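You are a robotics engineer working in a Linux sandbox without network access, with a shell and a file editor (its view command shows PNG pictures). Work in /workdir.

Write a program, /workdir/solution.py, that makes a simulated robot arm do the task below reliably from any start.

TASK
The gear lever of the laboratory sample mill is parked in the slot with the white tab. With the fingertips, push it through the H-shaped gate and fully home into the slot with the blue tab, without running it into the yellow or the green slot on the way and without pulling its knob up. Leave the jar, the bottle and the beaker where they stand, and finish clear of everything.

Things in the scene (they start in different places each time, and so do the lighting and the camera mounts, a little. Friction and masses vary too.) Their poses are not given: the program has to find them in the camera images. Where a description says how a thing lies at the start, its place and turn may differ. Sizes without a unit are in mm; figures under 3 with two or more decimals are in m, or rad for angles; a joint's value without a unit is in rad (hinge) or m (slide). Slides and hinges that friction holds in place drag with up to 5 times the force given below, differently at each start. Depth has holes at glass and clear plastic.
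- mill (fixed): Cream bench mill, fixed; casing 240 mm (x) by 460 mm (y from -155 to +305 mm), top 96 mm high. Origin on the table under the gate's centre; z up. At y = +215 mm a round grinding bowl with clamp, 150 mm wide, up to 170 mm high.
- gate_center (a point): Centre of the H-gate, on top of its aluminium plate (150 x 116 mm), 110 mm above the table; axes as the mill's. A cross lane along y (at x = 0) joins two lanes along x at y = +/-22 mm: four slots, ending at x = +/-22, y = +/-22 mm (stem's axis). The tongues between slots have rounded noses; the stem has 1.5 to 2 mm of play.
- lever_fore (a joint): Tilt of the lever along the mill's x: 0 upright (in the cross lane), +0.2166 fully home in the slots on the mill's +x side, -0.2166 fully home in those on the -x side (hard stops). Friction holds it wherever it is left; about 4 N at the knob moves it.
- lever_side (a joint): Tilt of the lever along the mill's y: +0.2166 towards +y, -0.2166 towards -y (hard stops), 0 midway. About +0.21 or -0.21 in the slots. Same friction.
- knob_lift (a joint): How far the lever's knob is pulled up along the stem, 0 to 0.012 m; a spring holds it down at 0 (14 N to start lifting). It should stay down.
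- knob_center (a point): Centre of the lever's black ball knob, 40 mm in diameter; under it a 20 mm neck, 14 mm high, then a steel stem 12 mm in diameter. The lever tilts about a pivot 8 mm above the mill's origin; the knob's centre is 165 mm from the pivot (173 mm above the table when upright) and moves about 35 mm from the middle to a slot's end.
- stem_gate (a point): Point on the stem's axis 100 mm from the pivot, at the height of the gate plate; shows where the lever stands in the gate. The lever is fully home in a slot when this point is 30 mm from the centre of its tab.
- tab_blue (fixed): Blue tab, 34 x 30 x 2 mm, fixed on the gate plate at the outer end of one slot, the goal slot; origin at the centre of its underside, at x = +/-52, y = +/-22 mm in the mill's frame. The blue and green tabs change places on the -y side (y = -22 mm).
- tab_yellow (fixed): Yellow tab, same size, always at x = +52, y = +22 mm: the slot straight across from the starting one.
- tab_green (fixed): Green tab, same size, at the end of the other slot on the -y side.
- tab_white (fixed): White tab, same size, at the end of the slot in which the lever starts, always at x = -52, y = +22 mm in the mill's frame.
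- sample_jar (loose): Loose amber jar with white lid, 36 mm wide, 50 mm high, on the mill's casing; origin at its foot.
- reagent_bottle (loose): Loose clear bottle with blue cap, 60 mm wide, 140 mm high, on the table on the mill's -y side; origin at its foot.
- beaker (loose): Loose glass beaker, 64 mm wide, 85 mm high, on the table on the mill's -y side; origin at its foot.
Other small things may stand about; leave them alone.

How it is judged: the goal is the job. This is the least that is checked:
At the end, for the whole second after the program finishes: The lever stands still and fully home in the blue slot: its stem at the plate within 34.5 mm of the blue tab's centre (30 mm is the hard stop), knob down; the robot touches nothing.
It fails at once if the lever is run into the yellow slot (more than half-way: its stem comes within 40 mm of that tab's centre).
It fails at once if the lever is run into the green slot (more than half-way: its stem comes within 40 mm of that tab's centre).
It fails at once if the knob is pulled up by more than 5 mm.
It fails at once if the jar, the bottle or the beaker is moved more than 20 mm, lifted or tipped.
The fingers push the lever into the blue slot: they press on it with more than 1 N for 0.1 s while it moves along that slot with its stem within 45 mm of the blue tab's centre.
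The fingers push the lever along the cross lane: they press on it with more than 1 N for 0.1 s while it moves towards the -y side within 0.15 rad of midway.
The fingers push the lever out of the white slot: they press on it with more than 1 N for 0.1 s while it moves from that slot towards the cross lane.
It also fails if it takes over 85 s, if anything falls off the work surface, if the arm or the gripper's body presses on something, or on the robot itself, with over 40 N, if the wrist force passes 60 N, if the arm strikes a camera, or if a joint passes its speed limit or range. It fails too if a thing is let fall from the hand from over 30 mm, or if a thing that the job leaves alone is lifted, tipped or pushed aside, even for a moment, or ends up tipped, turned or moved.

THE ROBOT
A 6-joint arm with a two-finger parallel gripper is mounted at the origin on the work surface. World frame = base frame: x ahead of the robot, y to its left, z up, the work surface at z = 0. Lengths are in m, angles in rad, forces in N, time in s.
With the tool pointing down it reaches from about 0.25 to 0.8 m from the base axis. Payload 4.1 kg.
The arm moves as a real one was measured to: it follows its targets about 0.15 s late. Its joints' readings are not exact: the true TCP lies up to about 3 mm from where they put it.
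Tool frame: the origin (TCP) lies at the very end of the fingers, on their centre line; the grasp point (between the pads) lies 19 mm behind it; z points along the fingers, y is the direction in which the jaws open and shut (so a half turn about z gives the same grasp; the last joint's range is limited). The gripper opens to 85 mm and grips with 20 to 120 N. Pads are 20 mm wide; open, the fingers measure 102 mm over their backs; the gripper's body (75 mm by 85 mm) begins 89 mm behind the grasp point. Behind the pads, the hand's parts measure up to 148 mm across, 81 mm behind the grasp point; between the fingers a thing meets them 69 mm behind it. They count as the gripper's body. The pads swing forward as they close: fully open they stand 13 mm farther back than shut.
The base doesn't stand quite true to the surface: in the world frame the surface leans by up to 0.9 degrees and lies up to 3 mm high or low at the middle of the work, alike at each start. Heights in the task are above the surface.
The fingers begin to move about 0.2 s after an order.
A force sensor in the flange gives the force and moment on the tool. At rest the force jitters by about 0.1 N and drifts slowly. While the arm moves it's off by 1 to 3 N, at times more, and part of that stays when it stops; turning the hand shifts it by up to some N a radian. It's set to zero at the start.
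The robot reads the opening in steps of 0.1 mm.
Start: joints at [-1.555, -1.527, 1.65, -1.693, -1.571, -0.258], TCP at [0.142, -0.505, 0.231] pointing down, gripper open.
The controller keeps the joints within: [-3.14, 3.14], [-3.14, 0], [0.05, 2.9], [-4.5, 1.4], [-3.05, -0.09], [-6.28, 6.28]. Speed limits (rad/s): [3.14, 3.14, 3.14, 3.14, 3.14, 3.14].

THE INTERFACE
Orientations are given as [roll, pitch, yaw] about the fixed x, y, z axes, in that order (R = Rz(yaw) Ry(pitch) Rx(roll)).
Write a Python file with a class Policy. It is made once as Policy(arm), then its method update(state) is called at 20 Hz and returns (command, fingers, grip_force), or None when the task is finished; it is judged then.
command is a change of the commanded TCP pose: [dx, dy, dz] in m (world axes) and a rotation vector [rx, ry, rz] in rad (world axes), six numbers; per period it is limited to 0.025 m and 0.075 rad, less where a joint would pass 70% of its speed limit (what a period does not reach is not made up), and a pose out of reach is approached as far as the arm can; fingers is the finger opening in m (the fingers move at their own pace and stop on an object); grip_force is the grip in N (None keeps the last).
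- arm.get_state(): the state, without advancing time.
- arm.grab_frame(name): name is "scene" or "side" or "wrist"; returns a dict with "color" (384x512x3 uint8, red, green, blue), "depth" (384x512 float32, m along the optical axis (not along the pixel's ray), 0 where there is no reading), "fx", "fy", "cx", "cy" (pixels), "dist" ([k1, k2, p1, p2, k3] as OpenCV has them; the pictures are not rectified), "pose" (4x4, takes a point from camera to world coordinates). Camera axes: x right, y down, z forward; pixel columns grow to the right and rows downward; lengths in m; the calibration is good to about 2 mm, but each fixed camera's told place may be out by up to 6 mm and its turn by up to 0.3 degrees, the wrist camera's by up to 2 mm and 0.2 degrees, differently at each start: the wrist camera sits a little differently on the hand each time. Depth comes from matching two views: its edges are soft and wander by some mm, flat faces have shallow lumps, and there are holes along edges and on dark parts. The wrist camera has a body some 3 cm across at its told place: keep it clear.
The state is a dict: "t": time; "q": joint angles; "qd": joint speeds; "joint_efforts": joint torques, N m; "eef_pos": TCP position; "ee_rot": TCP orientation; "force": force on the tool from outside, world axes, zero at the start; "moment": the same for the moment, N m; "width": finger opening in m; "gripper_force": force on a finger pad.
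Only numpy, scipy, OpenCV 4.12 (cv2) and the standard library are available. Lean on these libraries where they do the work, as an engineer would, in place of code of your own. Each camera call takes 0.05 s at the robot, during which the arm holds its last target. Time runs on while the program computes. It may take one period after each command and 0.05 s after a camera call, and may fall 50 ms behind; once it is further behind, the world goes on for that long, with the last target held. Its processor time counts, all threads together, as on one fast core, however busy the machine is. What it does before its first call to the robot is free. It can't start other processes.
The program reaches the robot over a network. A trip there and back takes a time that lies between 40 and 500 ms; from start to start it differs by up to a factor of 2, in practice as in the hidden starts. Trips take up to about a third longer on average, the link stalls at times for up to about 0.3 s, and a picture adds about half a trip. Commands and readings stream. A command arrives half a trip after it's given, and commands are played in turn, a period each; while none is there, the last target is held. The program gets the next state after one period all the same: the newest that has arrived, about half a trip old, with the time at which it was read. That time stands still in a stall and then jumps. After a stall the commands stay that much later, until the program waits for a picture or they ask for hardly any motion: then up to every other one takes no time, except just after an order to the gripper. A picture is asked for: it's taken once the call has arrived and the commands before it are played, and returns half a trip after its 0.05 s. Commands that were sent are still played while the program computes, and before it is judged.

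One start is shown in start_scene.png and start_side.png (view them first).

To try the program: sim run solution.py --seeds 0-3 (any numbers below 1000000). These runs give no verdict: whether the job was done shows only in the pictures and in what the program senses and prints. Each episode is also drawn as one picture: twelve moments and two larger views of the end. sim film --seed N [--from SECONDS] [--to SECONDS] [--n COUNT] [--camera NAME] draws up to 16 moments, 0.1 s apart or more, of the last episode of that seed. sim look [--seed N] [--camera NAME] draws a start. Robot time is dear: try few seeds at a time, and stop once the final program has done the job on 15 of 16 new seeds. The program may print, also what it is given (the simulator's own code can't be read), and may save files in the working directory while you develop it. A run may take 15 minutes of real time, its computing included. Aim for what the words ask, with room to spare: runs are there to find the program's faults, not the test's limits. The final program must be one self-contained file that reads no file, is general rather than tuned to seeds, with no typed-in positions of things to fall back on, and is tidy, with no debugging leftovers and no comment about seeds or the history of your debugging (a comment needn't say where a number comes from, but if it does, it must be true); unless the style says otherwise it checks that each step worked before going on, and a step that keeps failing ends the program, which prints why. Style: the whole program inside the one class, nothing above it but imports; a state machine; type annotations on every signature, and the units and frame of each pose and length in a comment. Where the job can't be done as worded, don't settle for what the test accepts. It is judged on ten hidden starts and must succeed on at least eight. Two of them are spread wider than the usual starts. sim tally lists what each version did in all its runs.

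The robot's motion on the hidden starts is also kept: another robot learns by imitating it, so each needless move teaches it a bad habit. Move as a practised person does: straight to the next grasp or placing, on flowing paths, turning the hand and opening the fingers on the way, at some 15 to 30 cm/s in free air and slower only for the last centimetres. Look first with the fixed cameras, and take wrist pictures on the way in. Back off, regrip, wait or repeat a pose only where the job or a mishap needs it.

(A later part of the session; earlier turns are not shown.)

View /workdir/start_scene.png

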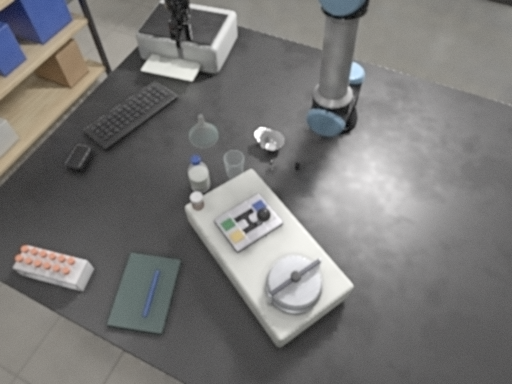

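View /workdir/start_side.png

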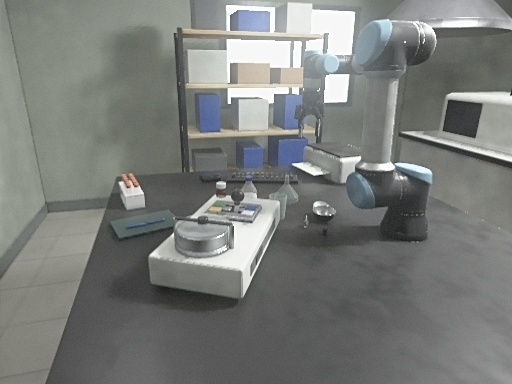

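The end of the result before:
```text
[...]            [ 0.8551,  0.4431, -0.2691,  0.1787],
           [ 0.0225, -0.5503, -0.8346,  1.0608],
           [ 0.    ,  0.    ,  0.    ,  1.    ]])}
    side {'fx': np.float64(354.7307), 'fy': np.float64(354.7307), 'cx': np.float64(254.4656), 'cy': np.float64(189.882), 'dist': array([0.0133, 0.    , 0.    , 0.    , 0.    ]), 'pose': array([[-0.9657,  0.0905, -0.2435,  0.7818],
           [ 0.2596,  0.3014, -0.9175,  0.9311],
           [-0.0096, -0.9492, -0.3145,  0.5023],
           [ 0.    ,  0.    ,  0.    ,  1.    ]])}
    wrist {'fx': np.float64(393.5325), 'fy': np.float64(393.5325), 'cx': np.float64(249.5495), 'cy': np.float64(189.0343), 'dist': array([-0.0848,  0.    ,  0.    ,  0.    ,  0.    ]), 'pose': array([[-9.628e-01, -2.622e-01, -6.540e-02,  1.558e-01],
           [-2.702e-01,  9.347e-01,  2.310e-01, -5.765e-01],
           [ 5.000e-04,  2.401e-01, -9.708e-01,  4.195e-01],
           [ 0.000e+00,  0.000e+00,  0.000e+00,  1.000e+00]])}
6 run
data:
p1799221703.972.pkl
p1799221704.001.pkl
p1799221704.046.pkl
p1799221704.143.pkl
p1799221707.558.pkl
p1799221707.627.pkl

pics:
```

```bash
cd /workdir; cat > v.py <<'E'
import numpy as np, pickle, glob, cv2
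def proj(f,P):
    T=np.linalg.inv(f['pose']); 
    return cv2.projectPoints(np.atleast_2d(P).astype(float),cv2.Rodrigues(T[:3,:3])[0],T[:3,3],np.array([[f['fx'],0,f['cx']],[0,f['fy'],f['cy']],[0,0,1]]),np.array(f['dist']))[0].reshape(-1,2)
def cloud(f):
    v,u=np.mgrid[:384,:512]
    K=np.array([[f['fx'],0,f['cx']],[0,f['fy'],f['cy']],[0,0,1]])
    n=cv2.undistortPoints(np.stack([u,v],-1).reshape(-1,1,2).astype(float),K,np.array(f['dist'])).reshape(384,512,2)
    p=np.dstack([n,np.ones((384,512))])*f['depth'][...,None]
    return p@f['pose'][:3,:3].T+f['pose'][:3,3]
if __name__=='__main__':
    D=[pickle.load(open(p,'rb')) for p in sorted(glob.glob('data/p*.pkl'))]
    cv2.imwrite('a.png',np.vstack([np.hstack([d['scene']['color'][...,::-1] for d in D[i:i+3]]) for i in (0,3)]))
    rows=[]
    for d in D[:3]:
        f=d['scene'];P=cloud(f)
        z=cv2.applyColorMap(np.clip(P[...,2]/0.2*255,0,255).astype(np.uint8),cv2.COLORMAP_JET); z[f['depth']==0]=0
        rows.append(np.vstack([cv2.resize(im[150:320,170:340],None,fx=3,fy=3,interpolation=cv2.INTER_NEAREST) for im in (f['color'][...,::-1],z)]))
    cv2.imwrite('b.png',np.hstack(rows))
    cv2.imwrite('c.png',D[0]['wrist']['color'][...,::-1])
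E
python3 v.py
```

View /workdir/a.png

View /workdir/b.png

View /workdir/c.png

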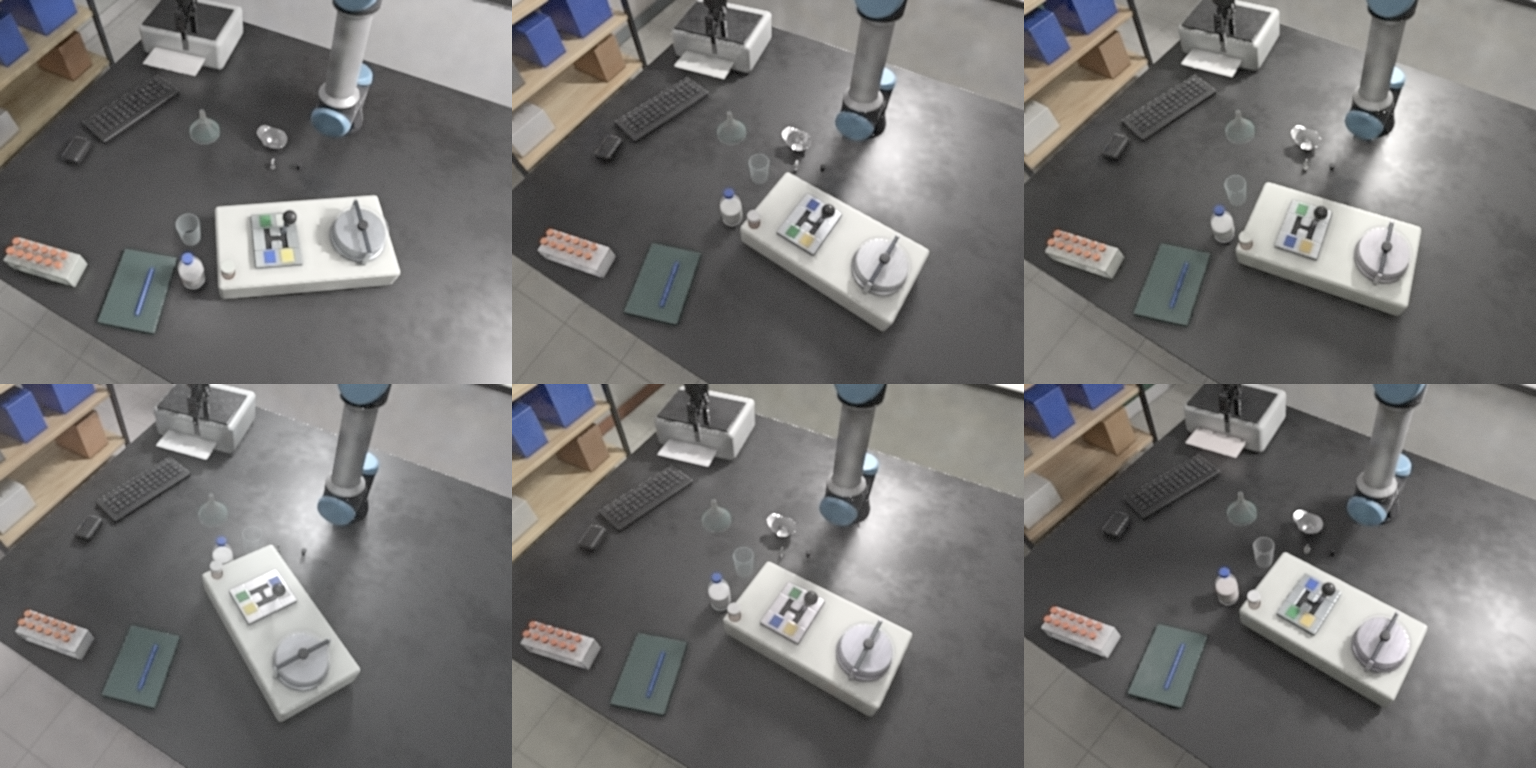

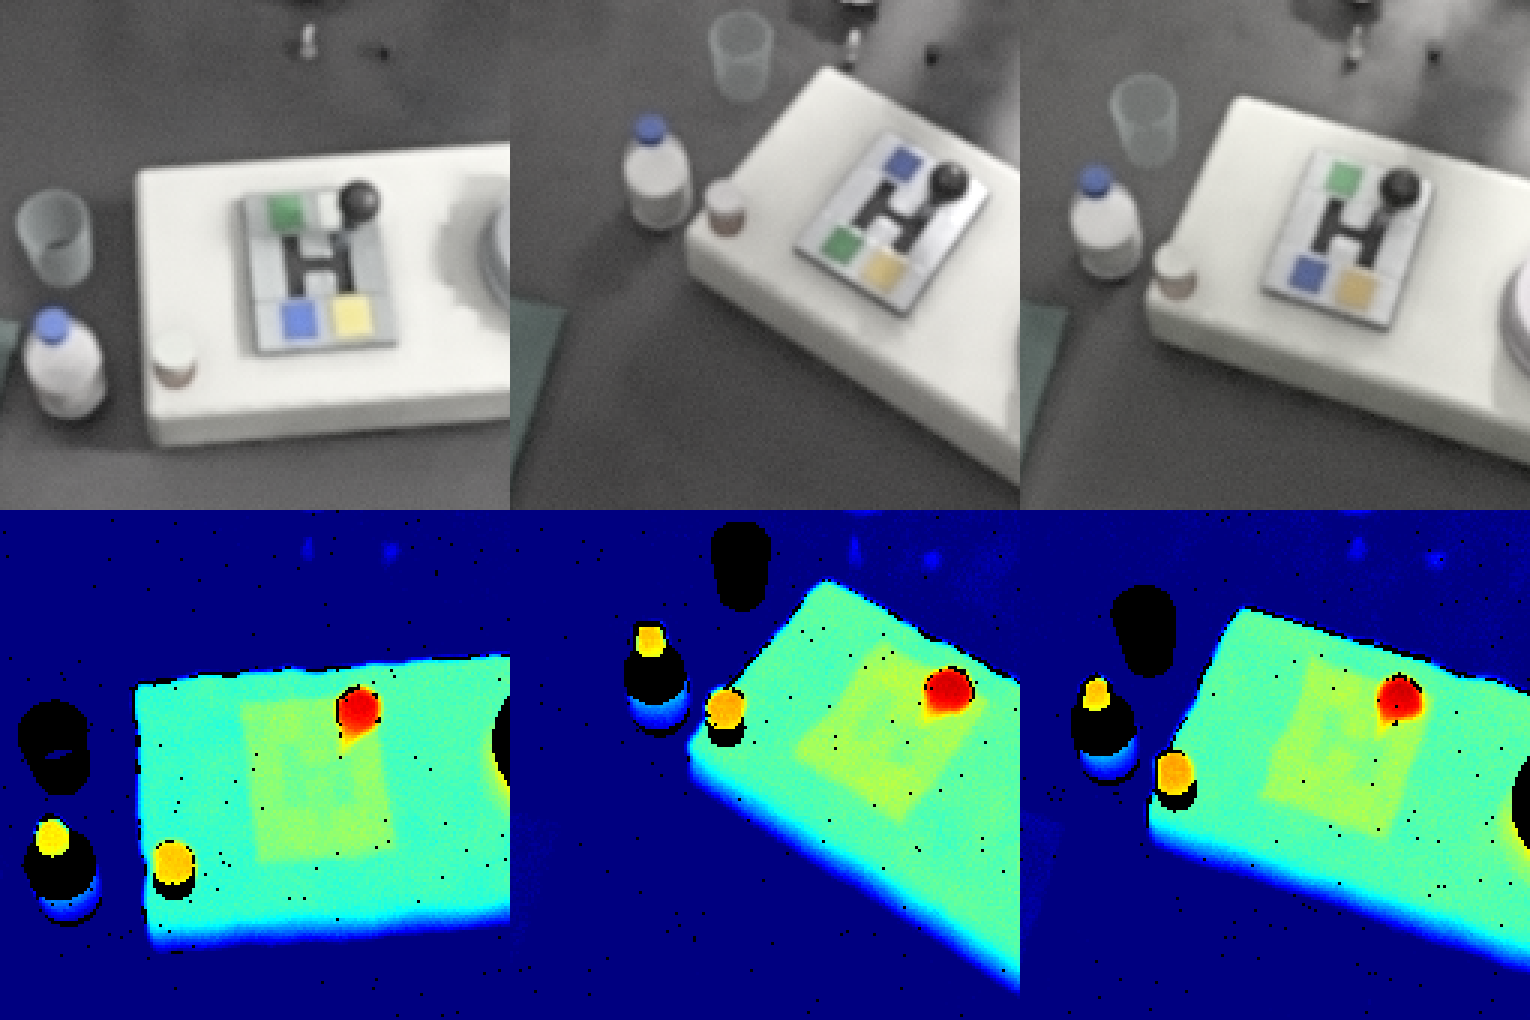

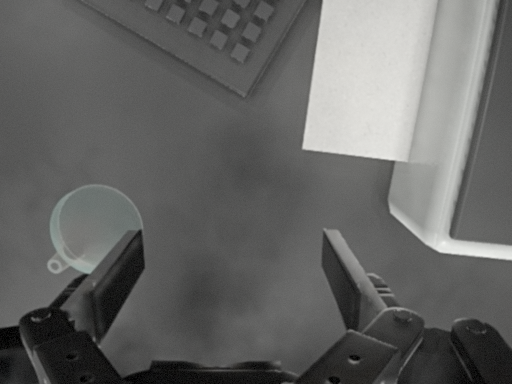

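```bash
cd /workdir; cat > t1.py <<'E'
from v import *
D=[pickle.load(open(p,'rb')) for p in sorted(glob.glob('data/p*.pkl'))]
for d in D:
    f=d['scene'];P=cloud(f)
    lab=cv2.cvtColor(f['color'].astype(np.float32)/255,cv2.COLOR_RGB2Lab)
    ch=np.hypot(lab[...,1],lab[...,2]); 
    m=(ch>14)&(abs(P[...,2]-.11)<.025)&(f['depth']>0)
    n,L,s,c=cv2.connectedComponentsWithStats(m.astype(np.uint8))
    print('--')
    for i in range(1,n):
        if s[i,4]>15:
            l=np.median(lab[L==i],0)
            print(s[i,4],np.round(np.median(P[L==i],0),3),l.round(0),np.degrees(np.arctan2(l[2],l[1])).round())
    m=(abs(P[...,2]-.093)<.01)&(np.hypot(P[...,0]-.5,P[...,1])<.35)
    print('casing',np.median(lab[m],0),np.linalg.lstsq(np.c_[P[m][:,:2]-[.5,0],np.ones(m.sum())],P[m][:,2])[0])
    m=(abs(P[...,2])<.015)&(np.hypot(P[...,0]-.5,P[...,1])<.5)&(f['depth']>0)
    print('table',np.linalg.lstsq(np.c_[P[m][:,:2]-[.5,0],np.ones(m.sum())],P[m][:,2])[0])
E
python3 t1.py
cat > probe2.py <<'E'
import numpy as np, pickle, time, cv2
from scipy.spatial.transform import Rotation as Ro
def cloud(f):
    v,u=np.mgrid[:384,:512]
    K=np.array([[f['fx'],0,f['cx']],[0,f['fy'],f['cy']],[0,0,1]])
    n=cv2.undistortPoints(np.stack([u,v],-1).reshape(-1,1,2).astype(float),K,np.array(f['dist'])).reshape(384,512,2)
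    p=np.dstack([n,np.ones((384,512))])*f['depth'][...,None]
    return p@f['pose'][:3,:3].T+f['pose'][:3,3]
class Policy:
    def __init__(s, arm):
        s.arm=arm; s.g=s.run(); s.log=[]; s.fr=[]
    def update(s, st):
        s.st=st
        return next(s.g,None)
    def go(s,p,R,T,mj=True):
        n=int(T*20); dp=p-s.p; dr=(R*s.R.inv()).as_rotvec(); u=np.linspace(0,1,n+1); 
        if mj:u=u*u*(3-2*u)
        for k in np.diff(u):
            s.p=s.p+dp*k; s.log.append((s.st,s.p))
            yield np.r_[dp*k,dr*k],0.0,60
        s.R=R
    def run(s):
        s.p=s.st['eef_pos'].copy(); s.R=Ro.from_euler('xyz',s.st['ee_rot'])
        f=s.arm.grab_frame('scene');P=cloud(f)
        lab=cv2.cvtColor(f['color'].astype(np.float32)/255,cv2.COLOR_RGB2Lab)
        ch=np.hypot(lab[...,1],lab[...,2]);h=np.degrees(np.arctan2(lab[...,2],lab[...,1]))
        c=[]
        for h0 in (90,145,-75):
            m=(ch>14)&(abs(P[...,2]-.105)<.015)&(abs(h-h0)<25)&(np.hypot(P[...,0]-.5,P[...,1])<.3)
            n,L,st,_=cv2.connectedComponentsWithStats(m.astype(np.uint8)); c.append(P[L==1+np.argmax(st[1:,4])].mean(0))
        y=c[0]; a,b=sorted(c[1:],key=lambda q:np.linalg.norm(q-y))
        ex=a-b; yaw=np.arctan2(ex[1],ex[0]); M=Ro.from_euler('z',yaw); o=(y+b)/2; print(o,yaw)
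        R=Ro.from_euler('xyz',[np.pi,0,yaw])
        yield from s.go(o+M.apply([-.08,.035,.115]),R,3)
        s.fr.append(s.arm.grab_frame('wrist'))
        yield from s.go(s.p,R,.6)
        s.fr.append(s.arm.grab_frame('wrist'))
        yield from s.go(o+M.apply([-.085,.035,.05]),R,1)
        yield from s.go(s.p,R,.6)
        s.fr.append(s.arm.grab_frame('wrist'))
        yield from s.go(o+M.apply([-.04,.035,.052]),R,3,False)
        s.fr.append(s.arm.grab_frame('wrist'))
        yield from s.go(s.p,R,.6)
        s.fr.append(s.arm.grab_frame('wrist'))
        yield from s.go(o+M.apply([-.05,.035,.052]),R,1,False)
        s.fr.append(s.arm.grab_frame('wrist'))
        pickle.dump(dict(fr=s.fr,log=s.log,o=o,yaw=yaw,scene=f),open(f'/workdir/data/w{yaw:.2f}.pkl','wb'))
E
sim run probe2.py --seeds 0-1; ls data pics
```

```text
--
109 [ 0.551 -0.029  0.104] [ 59. -19.  12.] 148.0
173 [0.64  0.027 0.103] [ 61.   7. -30.] -77.0
183 [0.617 0.064 0.104] [91. -6. 27.] 102.0
109 [ 0.749 -0.145  0.126] [ 61.   8. -30.] -76.0
casing [92.43164  -0.703125  2.515625] [-0.01189857 -0.0023169   0.09149396]
table [-0.01129947  0.00156726 -0.00633469]
--
58 [ 0.57  -0.2    0.129] [ 45.   6. -22.] -74.0
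87 [0.473 0.017 0.11 ] [ 45.   6. -22.] -74.0
77 [0.577 0.007 0.108] [ 54. -17.  11.] 148.0
108 [0.582 0.05  0.109] [73. -1. 22.] 92.0
casing [83.34961  -0.53125   2.640625] [-0.01246637  0.00480153  0.09302876]
table [-0.01303916  0.00443446 -0.00252117]
--
88 [ 0.518 -0.033  0.109] [ 66. -18.  12.] 147.0
41 [ 0.647 -0.22   0.131] [ 44.   5. -22.] -77.0
94 [ 0.62  -0.016  0.107] [ 44.   5. -21.] -76.0
111 [0.612 0.027 0.107] [68.  0. 22.] 90.0
casing [84.77478 -1.09375  3.5625 ] [-0.01327257 -0.00082256  0.0934963 ]
table [-0.01215904 -0.00265357 -0.0019416 ]
--
37 [ 0.469 -0.047  0.122] [ 68.   4. -19.] -77.0
47 [ 0.561 -0.098  0.12 ] [ 65. -15.   9.] 149.0
96 [ 0.583 -0.061  0.12 ] [82. -4. 21.] 101.0
27 [ 0.89  -0.558  0.089] [60. 12. 14.] 50.0
25 [ 0.884 -0.532  0.09 ] [59. 12. 14.] 50.0
18 [ 0.921 -0.581  0.087] [63. 13. 17.] 52.0
16 [ 0.881 -0.507  0.088] [60. 12. 14.] 50.0
26 [ 0.917 -0.554  0.09 ] [62. 11. 14.] 51.0
29 [ 0.874 -0.478  0.089] [60. 12. 14.] 50.0
25 [ 0.912 -0.527  0.089] [65. 12. 15.] 51.0
27 [ 0.868 -0.453  0.089] [63. 12. 14.] 51.0
27 [ 0.907 -0.5    0.091] [63. 12. 15.] 51.0
23 [ 0.901 -0.474  0.09 ] [60. 12. 14.] 50.0
28 [ 0.896 -0.449  0.089] [61. 12. 15.] 51.0
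casing [78.10669  -1.078125  1.390625] [-0.00628227  0.00087328  0.09996141]
table [-0.01543788  0.00258873  0.00842453]
--
41 [ 0.056 -1.564  0.087] [77.  1. 16.] 85.0
37 [0.486 0.007 0.12 ] [ 57. -14.   9.] 146.0
91 [ 0.587 -0.     0.116] [ 51.   6. -20.] -74.0
30 [ 0.896 -0.558  0.089] [56. 15. 14.] 43.0
92 [0.591 0.044 0.117] [72. -0. 21.] 90.0
21 [ 0.89  -0.531  0.088] [57. 15. 15.] 44.0
23 [ 0.885 -0.504  0.088] [58. 15. 15.] 45.0
23 [ 0.88  -0.481  0.09 ] [60. 14. 14.] 44.0
26 [ 0.923 -0.555  0.088] [59. 15. 15.] 45.0
31 [ 0.872 -0.452  0.09 ] [61. 14. 14.] 44.0
21 [ 0.917 -0.526  0.087] [59. 15. 15.] 44.0
24 [ 0.91  -0.496  0.088] [59. 16. 15.] 43.0
31 [ 0.906 -0.472  0.088] [59. 15. 15.] 45.0
26 [ 0.9   -0.445  0.087] [60. 15. 15.] 45.0
casing [83.6792  -0.53125  2.65625] [-0.01581601  0.00136308  0.09991126]
table [-0.01497096  0.00046406  0.00626403]
--
22 [ 0.585 -0.248  0.131] [ 44.   6. -22.] -75.0
127 [ 0.472 -0.026  0.115] [ 56.   7. -27.] -76.0
117 [ 0.576 -0.029  0.111] [ 65. -20.  12.] 150.0
19 [ 0.9   -0.563  0.087] [62. 16. 15.] 43.0
137 [0.577 0.015 0.114] [82. -1. 24.] 93.0
18 [ 0.884 -0.479  0.088] [64. 16. 15.] 43.0
16 [ 0.876 -0.452  0.087] [66. 16. 15.] 43.0
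19 [ 0.905 -0.447  0.087] [63. 16. 15.] 43.0
casing [88.97095  -0.578125  2.5625  ] [-0.01959866 -0.00050142  0.09737212]
table [-0.01571492 -0.00278817  0.00253768]
seed 0: ran (12.42 s, 0.09 s of it while the program computed)
  peaks (forces smoothed over 0.04 s; joint_speed as a share of its limit): {'wrist_N': 15.04, 'joint_speed': 0.25}
  printed:
    [ 0.52642515 -0.05347694  0.11868901] -0.4528999481836203
seed 1: ran (12.42 s, 0.09 s of it while the program computed)
  peaks (forces smoothed over 0.04 s; joint_speed as a share of its limit): {'wrist_N': 8.04, 'joint_speed': 0.24}
  printed:
    [0.58324781 0.01744991 0.10369943] 0.5670721028175234
seed 0 drawn, picture: /workdir/pics/film_8_0.png
seed 1 drawn, picture: /workdir/pics/film_8_1.png
2 run
data:
p1799221703.972.pkl
p1799221704.001.pkl
p1799221704.046.pkl
p1799221704.143.pkl
p1799221707.558.pkl
p1799221707.627.pkl
w-0.45.pkl
w0.57.pkl

pics:
film_8_0.png
film_8_1.png
```

```bash
cd /workdir; cat > t2.py <<'E'
from v import *
from scipy.spatial.transform import Rotation as Ro
rows=[]
for p in sorted(glob.glob('data/w*.pkl')):
    d=pickle.load(open(p,'rb'))
    fr=d['fr']
    rows.append(np.hstack([fr[i]['color'][...,::-1] for i in (0,2,4)]))
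    zs=[]
    for i in (0,2,4):
        P=cloud(fr[i]); z=cv2.applyColorMap(np.clip((P[...,2]-.08)/0.13*255,0,255).astype(np.uint8),cv2.COLORMAP_JET); z[fr[i]['depth']==0]=0; zs.append(z)
    rows.append(np.hstack(zs))
    M=Ro.from_euler('z',d['yaw']).inv()
    for f in fr: print(M.apply(f['pose'][:3,3]-d['o']).round(4))
    for st,c in d['log'][::3]:
        print(round(st['t'],2),(M.apply(c-d['o'])*1e3).round(1),(M.apply(st['eef_pos']-d['o'])*1e3).round(1),M.apply(st['force']).round(1),st['width'])
cv2.imwrite('a.png',np.vstack(rows))
E
python3 t2.py
```

View /workdir/a.png

View /workdir/pics/film_8_0.png

```text
[-0.0084  0.0232  0.3033]
[-0.0078  0.0291  0.3034]
[-0.0128  0.0291  0.2384]
[0.0296 0.0294 0.2406]
[0.0318 0.0294 0.2409]
[0.0236 0.0291 0.2404]
0.0 [-147.9 -574.1  112.5] [-148.  -574.6  112.5] [0. 0. 0.] 0.085412
0.38 [-147.1 -566.9  112.5] [-147.9 -574.6  112.5] [-0.1 -0.1  0.2] 0.085412
0.53 [-145.4 -551.7  112.6] [-147.7 -572.5  112.4] [-0.2 -0.7 -0.9] 0.083971
0.68 [-142.9 -529.5  112.7] [-146.8 -563.8  112.5] [-1.2 -1.  -0.1] 0.061963000000000004
0.82 [-139.8 -501.2  112.8] [-144.9 -547.6  112.6] [-0.9 -1.3 -0. ] 0.039431
0.97 [-136.  -467.7  112.9] [-142.2 -524.5  112.7] [-1.3 -1.3 -0.5] 0.01703
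1.12 [-131.8 -429.9  113.1] [-138.9 -495.6  112.9] [-1.2 -0.5 -0.1] 0.0
1.27 [-127.2 -388.8  113.2] [-134.9 -461.5  113.1] [-1.6 -1.3 -0. ] 0.0
1.43 [-122.4 -345.3  113.4] [-130.5 -423.3  113.2] [-1.3 -1.1 -1.3] 0.0
1.57 [-117.4 -300.2  113.6] [-125.8 -381.9  113.4] [-2.4 -1.  -0.1] 0.0
1.73 [-112.3 -254.6  113.8] [-120.8 -338.3  113.6] [-2.2 -0.4 -0.6] 0.0
1.88 [-107.2 -209.2  114. ] [-115.7 -293.3  113.7] [-2.2 -1.5 -0. ] 0.0
2.02 [-102.3 -165.1  114.2] [-110.6 -247.8  113.9] [-2.4 -1.1 -0.7] 0.0
2.17 [ -97.6 -123.1  114.3] [-105.6 -202.8  114. ] [-4.1 -2.5 -0.1] 0.0
2.33 [-93.3 -84.1 114.5] [-100.8 -159.1  114.3] [-3.6 -1.5  0.2] 0.0
2.48 [-89.4 -49.1 114.7] [ -96.3 -117.7  114.5] [-4.3 -2.5 -0.4] 0.0
2.62 [-86.  -19.  114.8] [-92.1 -79.5 114.6] [-3.5 -3.2 -0.3] 0.0
2.77 [-83.3   5.4 114.9] [-88.5 -45.3 114.8] [-3.7 -2.3 -1.4] 0.0
2.92 [-81.3  23.  115. ] [-85.3 -16.  114.9] [-3.2 -2.9 -0.4] 0.0
3.08 [-80.2  33.  115. ] [-82.9   7.3 114.9] [-4.5 -2.7  0.3] 0.0
3.23 [-80.  35. 115.] [-81.2  23.7 115. ] [-4.  -4.   0.3] 0.0
3.55 [-80.  35. 115.] [-80.   34.7 115. ] [-4.6 -3.8 -0.1] 0.0
3.7 [-80.  35. 115.] [-80.  35. 115.] [-4.9 -3.8 -0.2] 0.0
3.85 [-80.  35. 115.] [-80.  35. 115.] [-4.9 -3.9 -0.2] 0.0
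4.0 [-80.   35.  114.5] [-80.  35. 115.] [-5.  -3.8 -0.4] 0.0
4.33 [-80.5  35.  108.2] [-80.  35. 115.] [-4.9 -4.  -0.4] 0.0
4.47 [-81.4  35.   96.7] [-80.1  35.  113.2] [-4.5 -3.2  0.2] 0.0
4.62 [-82.5  35.   82.5] [-80.6  35.  106. ] [-4.1 -3.8  0.5] 0.0
4.78 [-83.6  35.   68.3] [-81.5  35.   94.2] [-4.4 -4.2  0.6] 0.0
4.92 [-84.5  35.   56.8] [-82.6  35.   80.2] [-4.3 -3.2  0.4] 0.0
5.08 [-85.   35.   50.5] [-83.7  35.   66.7] [-4.1 -4.  -0.4] 0.0
5.22 [-85.  35.  50.] [-84.5  35.   56.2] [-3.8 -3.6  0.1] 0.0
5.38 [-85.  35.  50.] [-85.   35.   51.1] [-4.6 -3.1  0.1] 0.0
5.53 [-85.  35.  50.] [-85.   35.   50.2] [-4.2 -3.8  0.3] 0.0
5.67 [-85.  35.  50.] [-85.  35.  50.] [-4.1 -3.4  0.4] 0.0
6.01 [-83.5  35.   50.1] [-85.  35.  50.] [-4.5 -3.5  0.3] 0.0
6.16 [-81.2  35.   50.2] [-84.7  35.   50. ] [-4.5 -3.4  0.3] 0.0
6.31 [-79.   35.   50.3] [-83.1  35.   50.1] [-4.8 -3.7 -0.1] 0.0
6.46 [-76.8  35.   50.4] [-80.9  35.   50.2] [-4.7 -3.6 -0.1] 0.0
6.61 [-74.5  35.   50.5] [-78.7  35.   50.3] [-4.9 -3.3 -0.3] 0.0
6.76 [-72.3  35.   50.6] [-76.4  35.   50.4] [-5.1 -3.4  0.1] 0.0
6.91 [-70.   35.   50.7] [-74.2  35.   50.5] [-5.4 -3.3  0.1] 0.0
7.06 [-67.8  35.   50.8] [-71.9  35.   50.6] [-5.  -3.5 -0.1] 0.0
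7.21 [-65.5  35.   50.9] [-69.7  35.   50.7] [-5.1 -3.3 -0.1] 0.0
7.36 [-63.3  35.   51. ] [-67.4  35.   50.8] [-4.6 -3.6 -0.2] 0.0
7.51 [-61.   35.   51.1] [-65.2  35.   50.9] [-4.9 -3.1 -0.3] 0.0
7.66 [-58.8  35.   51.2] [-62.9  35.   51. ] [-4.8 -3.1 -0.2] 0.0
7.81 [-56.5  35.   51.3] [-60.7  35.   51.1] [-4.6 -3.2 -0.4] 0.0
7.96 [-54.3  35.   51.4] [-58.4  35.   51.2] [-4.9 -3.5 -0.1] 0.0
8.11 [-52.   35.   51.5] [-56.2  35.   51.3] [-4.6 -3.2 -0. ] 0.0
8.26 [-49.8  35.   51.6] [-53.9  35.   51.4] [-4.5 -3.5  0.1] 0.0
8.41 [-47.5  35.   51.7] [-51.7  35.   51.5] [-5.  -3.8  0.1] 0.0
8.56 [-45.3  35.   51.8] [-49.4  35.   51.6] [-4.8 -3.3  0.1] 0.0
8.71 [-43.   35.   51.9] [-47.8  35.2  51.5] [-12.2  -2.6   3.7] 0.0
8.86 [-40.8  35.   52. ] [-45.5  35.3  51.8] [-13.   -2.3   6.3] 0.0
9.18 [-40.  35.  52.] [-40.8  35.4  52.5] [-13.7  -2.2  12. ] 0.0
9.33 [-40.  35.  52.] [-40.4  35.4  52.6] [-13.7  -2.   12.1] 0.0
9.48 [-40.  35.  52.] [-40.3  35.4  52.6] [-13.5  -2.1  12.1] 0.0
9.63 [-40.  35.  52.] [-40.3  35.4  52.6] [-13.7  -2.   12. ] 0.0
9.96 [-41.  35.  52.] [-40.3  35.4  52.6] [-13.5  -2.2  12.2] 0.0
10.11 [-42.5  35.   52. ] [-40.4  35.4  52.6] [-12.7  -2.3  11.7] 0.0
10.26 [-44.  35.  52.] [-41.4  35.1  52.3] [-6.3 -4.1  1.8] -0.0
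10.41 [-45.5  35.   52. ] [-42.7  35.   52. ] [-4.7 -3.5  0.1] 0.0
10.56 [-47.  35.  52.] [-44.2  35.   52. ] [-4.5 -3.3  0.2] 0.0
10.71 [-48.5  35.   52. ] [-45.7  35.   52. ] [-4.  -3.6  0.1] 0.0
10.86 [-50.  35.  52.] [-47.2  35.   52. ] [-4.1 -3.5  0.2] 0.0
[-0.013   0.0258  0.3035]
[-0.0078  0.0291  0.3034]
[-0.0128  0.0291  0.2384]
[0.0298 0.0291 0.2404]
[0.032  0.0291 0.2406]
[0.0236 0.0291 0.2404]
0.0 [-652.6 -203.8  127.4] [-653.1 -204.   127.5] [0. 0. 0.] 0.085412
0.38 [-645.8 -200.9  127.3] [-653.1 -204.   127.5] [-0.3  0.  -0.2] 0.085412
0.53 [-631.5 -195.   127. ] [-651.1 -203.2  127.4] [-0.3  0.1  0.1] 0.083971
0.68 [-610.6 -186.3  126.5] [-642.9 -199.8  127.2] [-0.8  0.1 -0.7] 0.061963000000000004
0.82 [-584.  -175.2  126. ] [-627.7 -193.5  126.9] [-0.4 -0.1 -0.4] 0.039431
0.97 [-552.6 -162.1  125.3] [-606.  -184.5  126.5] [ 0.6 -0.7 -0.3] 0.01703
1.12 [-517.1 -147.3  124.5] [-578.6 -173.2  125.9] [ 0.4  0.2 -0.3] 0.0
1.27 [-478.5 -131.2  123.7] [-546.6 -160.   125.2] [1.7 0.7 0.7] 0.0
1.43 [-437.5 -114.1  122.8] [-510.6 -145.2  124.5] [ 3.5  0.2 -0.6] 0.0
1.57 [-395.2  -96.4  121.9] [-471.6 -129.1  123.6] [ 2.4  1.8 -1.1] 0.0
1.73 [-352.2  -78.5  120.9] [-430.5 -112.   122.7] [ 1.7  1.6 -0.1] 0.0
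1.88 [-309.6  -60.7  120. ] [-388.2  -94.5  121.8] [3.7 2.3 1.4] 0.0
2.02 [-268.1  -43.4  119.1] [-345.4  -76.7  120.8] [ 3.2  2.4 -0.4] 0.0
2.17 [-228.6  -27.   118.2] [-303.1  -59.   119.9] [ 5.8  3.3 -0.2] 0.0
2.33 [-192.   -11.7  117.4] [-262.1  -41.8  119. ] [4.4 3.3 0.4] 0.0
2.48 [-159.     2.   116.7] [-223.2  -25.5  118.2] [ 4.2  3.9 -0.4] 0.0
2.62 [-130.7   13.8  116.1] [-187.3  -10.4  117.4] [4.5 5.2 0.9] 0.0
2.77 [-107.8   23.4  115.6] [-155.2    3.1  116.7] [3.7 5.4 1. ] 0.0
2.92 [-91.3  30.3 115.2] [-127.8   14.7  116.1] [3.6 5.8 0.4] 0.0
3.08 [-81.9  34.2 115. ] [-106.    24.   115.6] [ 3.7  5.7 -0.4] 0.0
3.23 [-80.  35. 115.] [-90.6  30.5 115.2] [ 4.8  5.9 -0.5] 0.0
3.55 [-80.  35. 115.] [-80.2  34.9 115. ] [ 4.4  6.3 -0.1] 0.0
3.7 [-80.  35. 115.] [-80.  35. 115.] [ 4.   6.1 -0.2] 0.0
3.85 [-80.  35. 115.] [-80.  35. 115.] [ 4.2  6.3 -0.2] 0.0
4.0 [-80.   35.  114.5] [-80.  35. 115.] [ 4.1  6.3 -0.2] 0.0
4.33 [-80.5  35.  108.2] [-80.  35. 115.] [ 3.9  6.3 -0.3] 0.0
4.47 [-81.4  35.   96.7] [-80.1  34.9 113.2] [3.8 6.1 0.5] 0.0
4.62 [-82.5  35.   82.5] [-80.6  34.9 106. ] [4.5 5.7 0.8] 0.0
4.78 [-83.6  35.   68.3] [-81.5  34.9  94.2] [4.2 6.2 1. ] 0.0
4.92 [-84.5  35.   56.8] [-82.6  34.9  80.3] [ 3.9  6.5 -0.1] 0.0
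5.08 [-85.   35.   50.5] [-83.7  35.   66.7] [3.8 6.6 0.2] 0.0
5.22 [-85.  35.  50.] [-84.5  35.   56.2] [4.5 6.6 0.2] 0.0
5.38 [-85.  35.  50.] [-85.   35.   51.1] [ 3.8  6.2 -0.2] 0.0
5.53 [-85.  35.  50.] [-85.   35.   50.2] [4.  6.  0.6] 0.0
5.67 [-85.  35.  50.] [-85.  35.  50.] [4.1 6.3 0.6] 0.0
6.0 [-83.5  35.   50.1] [-85.  35.  50.] [3.5 6.3 0.7] 0.0
6.15 [-81.2  35.   50.2] [-84.7  35.   50. ] [3.7 6.4 0.5] 0.0
6.3 [-79.   35.   50.3] [-83.1  35.   50.1] [3.7 6.4 0. ] 0.0
6.45 [-76.7  35.   50.4] [-80.9  35.   50.2] [ 3.7  6.3 -0. ] 0.0
6.6 [-74.5  35.   50.5] [-78.7  35.   50.3] [ 4.1  6.3 -0.2] 0.0
6.75 [-72.2  35.   50.6] [-76.4  35.   50.4] [3.8 6.2 0.1] 0.0
6.9 [-70.   35.   50.7] [-74.2  35.   50.5] [ 3.7  6.3 -0.3] 0.0
7.05 [-67.7  35.   50.8] [-71.9  35.   50.6] [ 3.9  5.8 -0.4] 0.0
7.2 [-65.5  35.   50.9] [-69.7  35.   50.7] [ 3.2  6.3 -0.1] 0.0
7.35 [-63.2  35.   51. ] [-67.4  35.   50.8] [2.9 6.1 0.1] 0.0
7.5 [-61.   35.   51.1] [-65.2  35.   50.9] [3.4 6.5 0.4] 0.0
7.65 [-58.8  35.   51.2] [-62.9  35.   51. ] [ 3.5  5.9 -0. ] 0.0
7.8 [-56.5  35.   51.3] [-60.7  35.   51.1] [3.4 6.2 0.7] 0.0
7.95 [-54.3  35.   51.4] [-58.4  35.   51.2] [3.8 5.8 0.2] 0.0
8.1 [-52.   35.   51.5] [-56.2  35.   51.3] [3.5 6.3 0.4] 0.0
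8.25 [-49.8  35.   51.6] [-54.2  35.   51.3] [-2.   7.5  3.8] -0.0
8.4 [-47.5  35.   51.7] [-52.   34.9  51.7] [-1.8  7.5  5.6] -0.0
8.55 [-45.3  35.   51.8] [-49.7  34.9  51.8] [-1.8  7.7  5.4] -0.0
8.7 [-43.   35.   51.9] [-47.5  34.9  51.9] [-1.9  7.4  5. ] -0.0
8.85 [-40.8  35.   52. ] [-45.2  34.9  52. ] [-1.6  7.1  5.1] -0.0
9.18 [-40.  35.  52.] [-40.8  34.9  52.2] [-1.1  6.5  4.9] -0.0
9.32 [-40.  35.  52.] [-40.4  34.9  52.2] [-1.3  7.   5.2] -0.0
9.47 [-40.  35.  52.] [-40.3  34.9  52.2] [-1.2  6.9  5.3] -0.0
9.62 [-40.  35.  52.] [-40.3  34.8  52.2] [-1.2  6.8  5.2] -0.0
9.95 [-41.  35.  52.] [-40.3  34.8  52.2] [-1.4  7.   5.1] -0.0
10.1 [-42.5  35.   52. ] [-40.4  34.8  52.2] [0.1 6.8 3.7] -0.0
10.25 [-44.  35.  52.] [-41.3  35.   52. ] [3.9 6.  0. ] 0.0
10.4 [-45.5  35.   52. ] [-42.7  35.   52. ] [4.4 6.2 0. ] 0.0
10.55 [-47.  35.  52.] [-44.2  35.   52. ] [ 4.5  6.2 -0. ] 0.0
10.7 [-48.5  35.   52. ] [-45.7  35.   52. ] [4.4 6.2 0.2] 0.0
10.85 [-50.  35.  52.] [-47.2  35.   52. ] [4.6 6.5 0.2] 0.0
```

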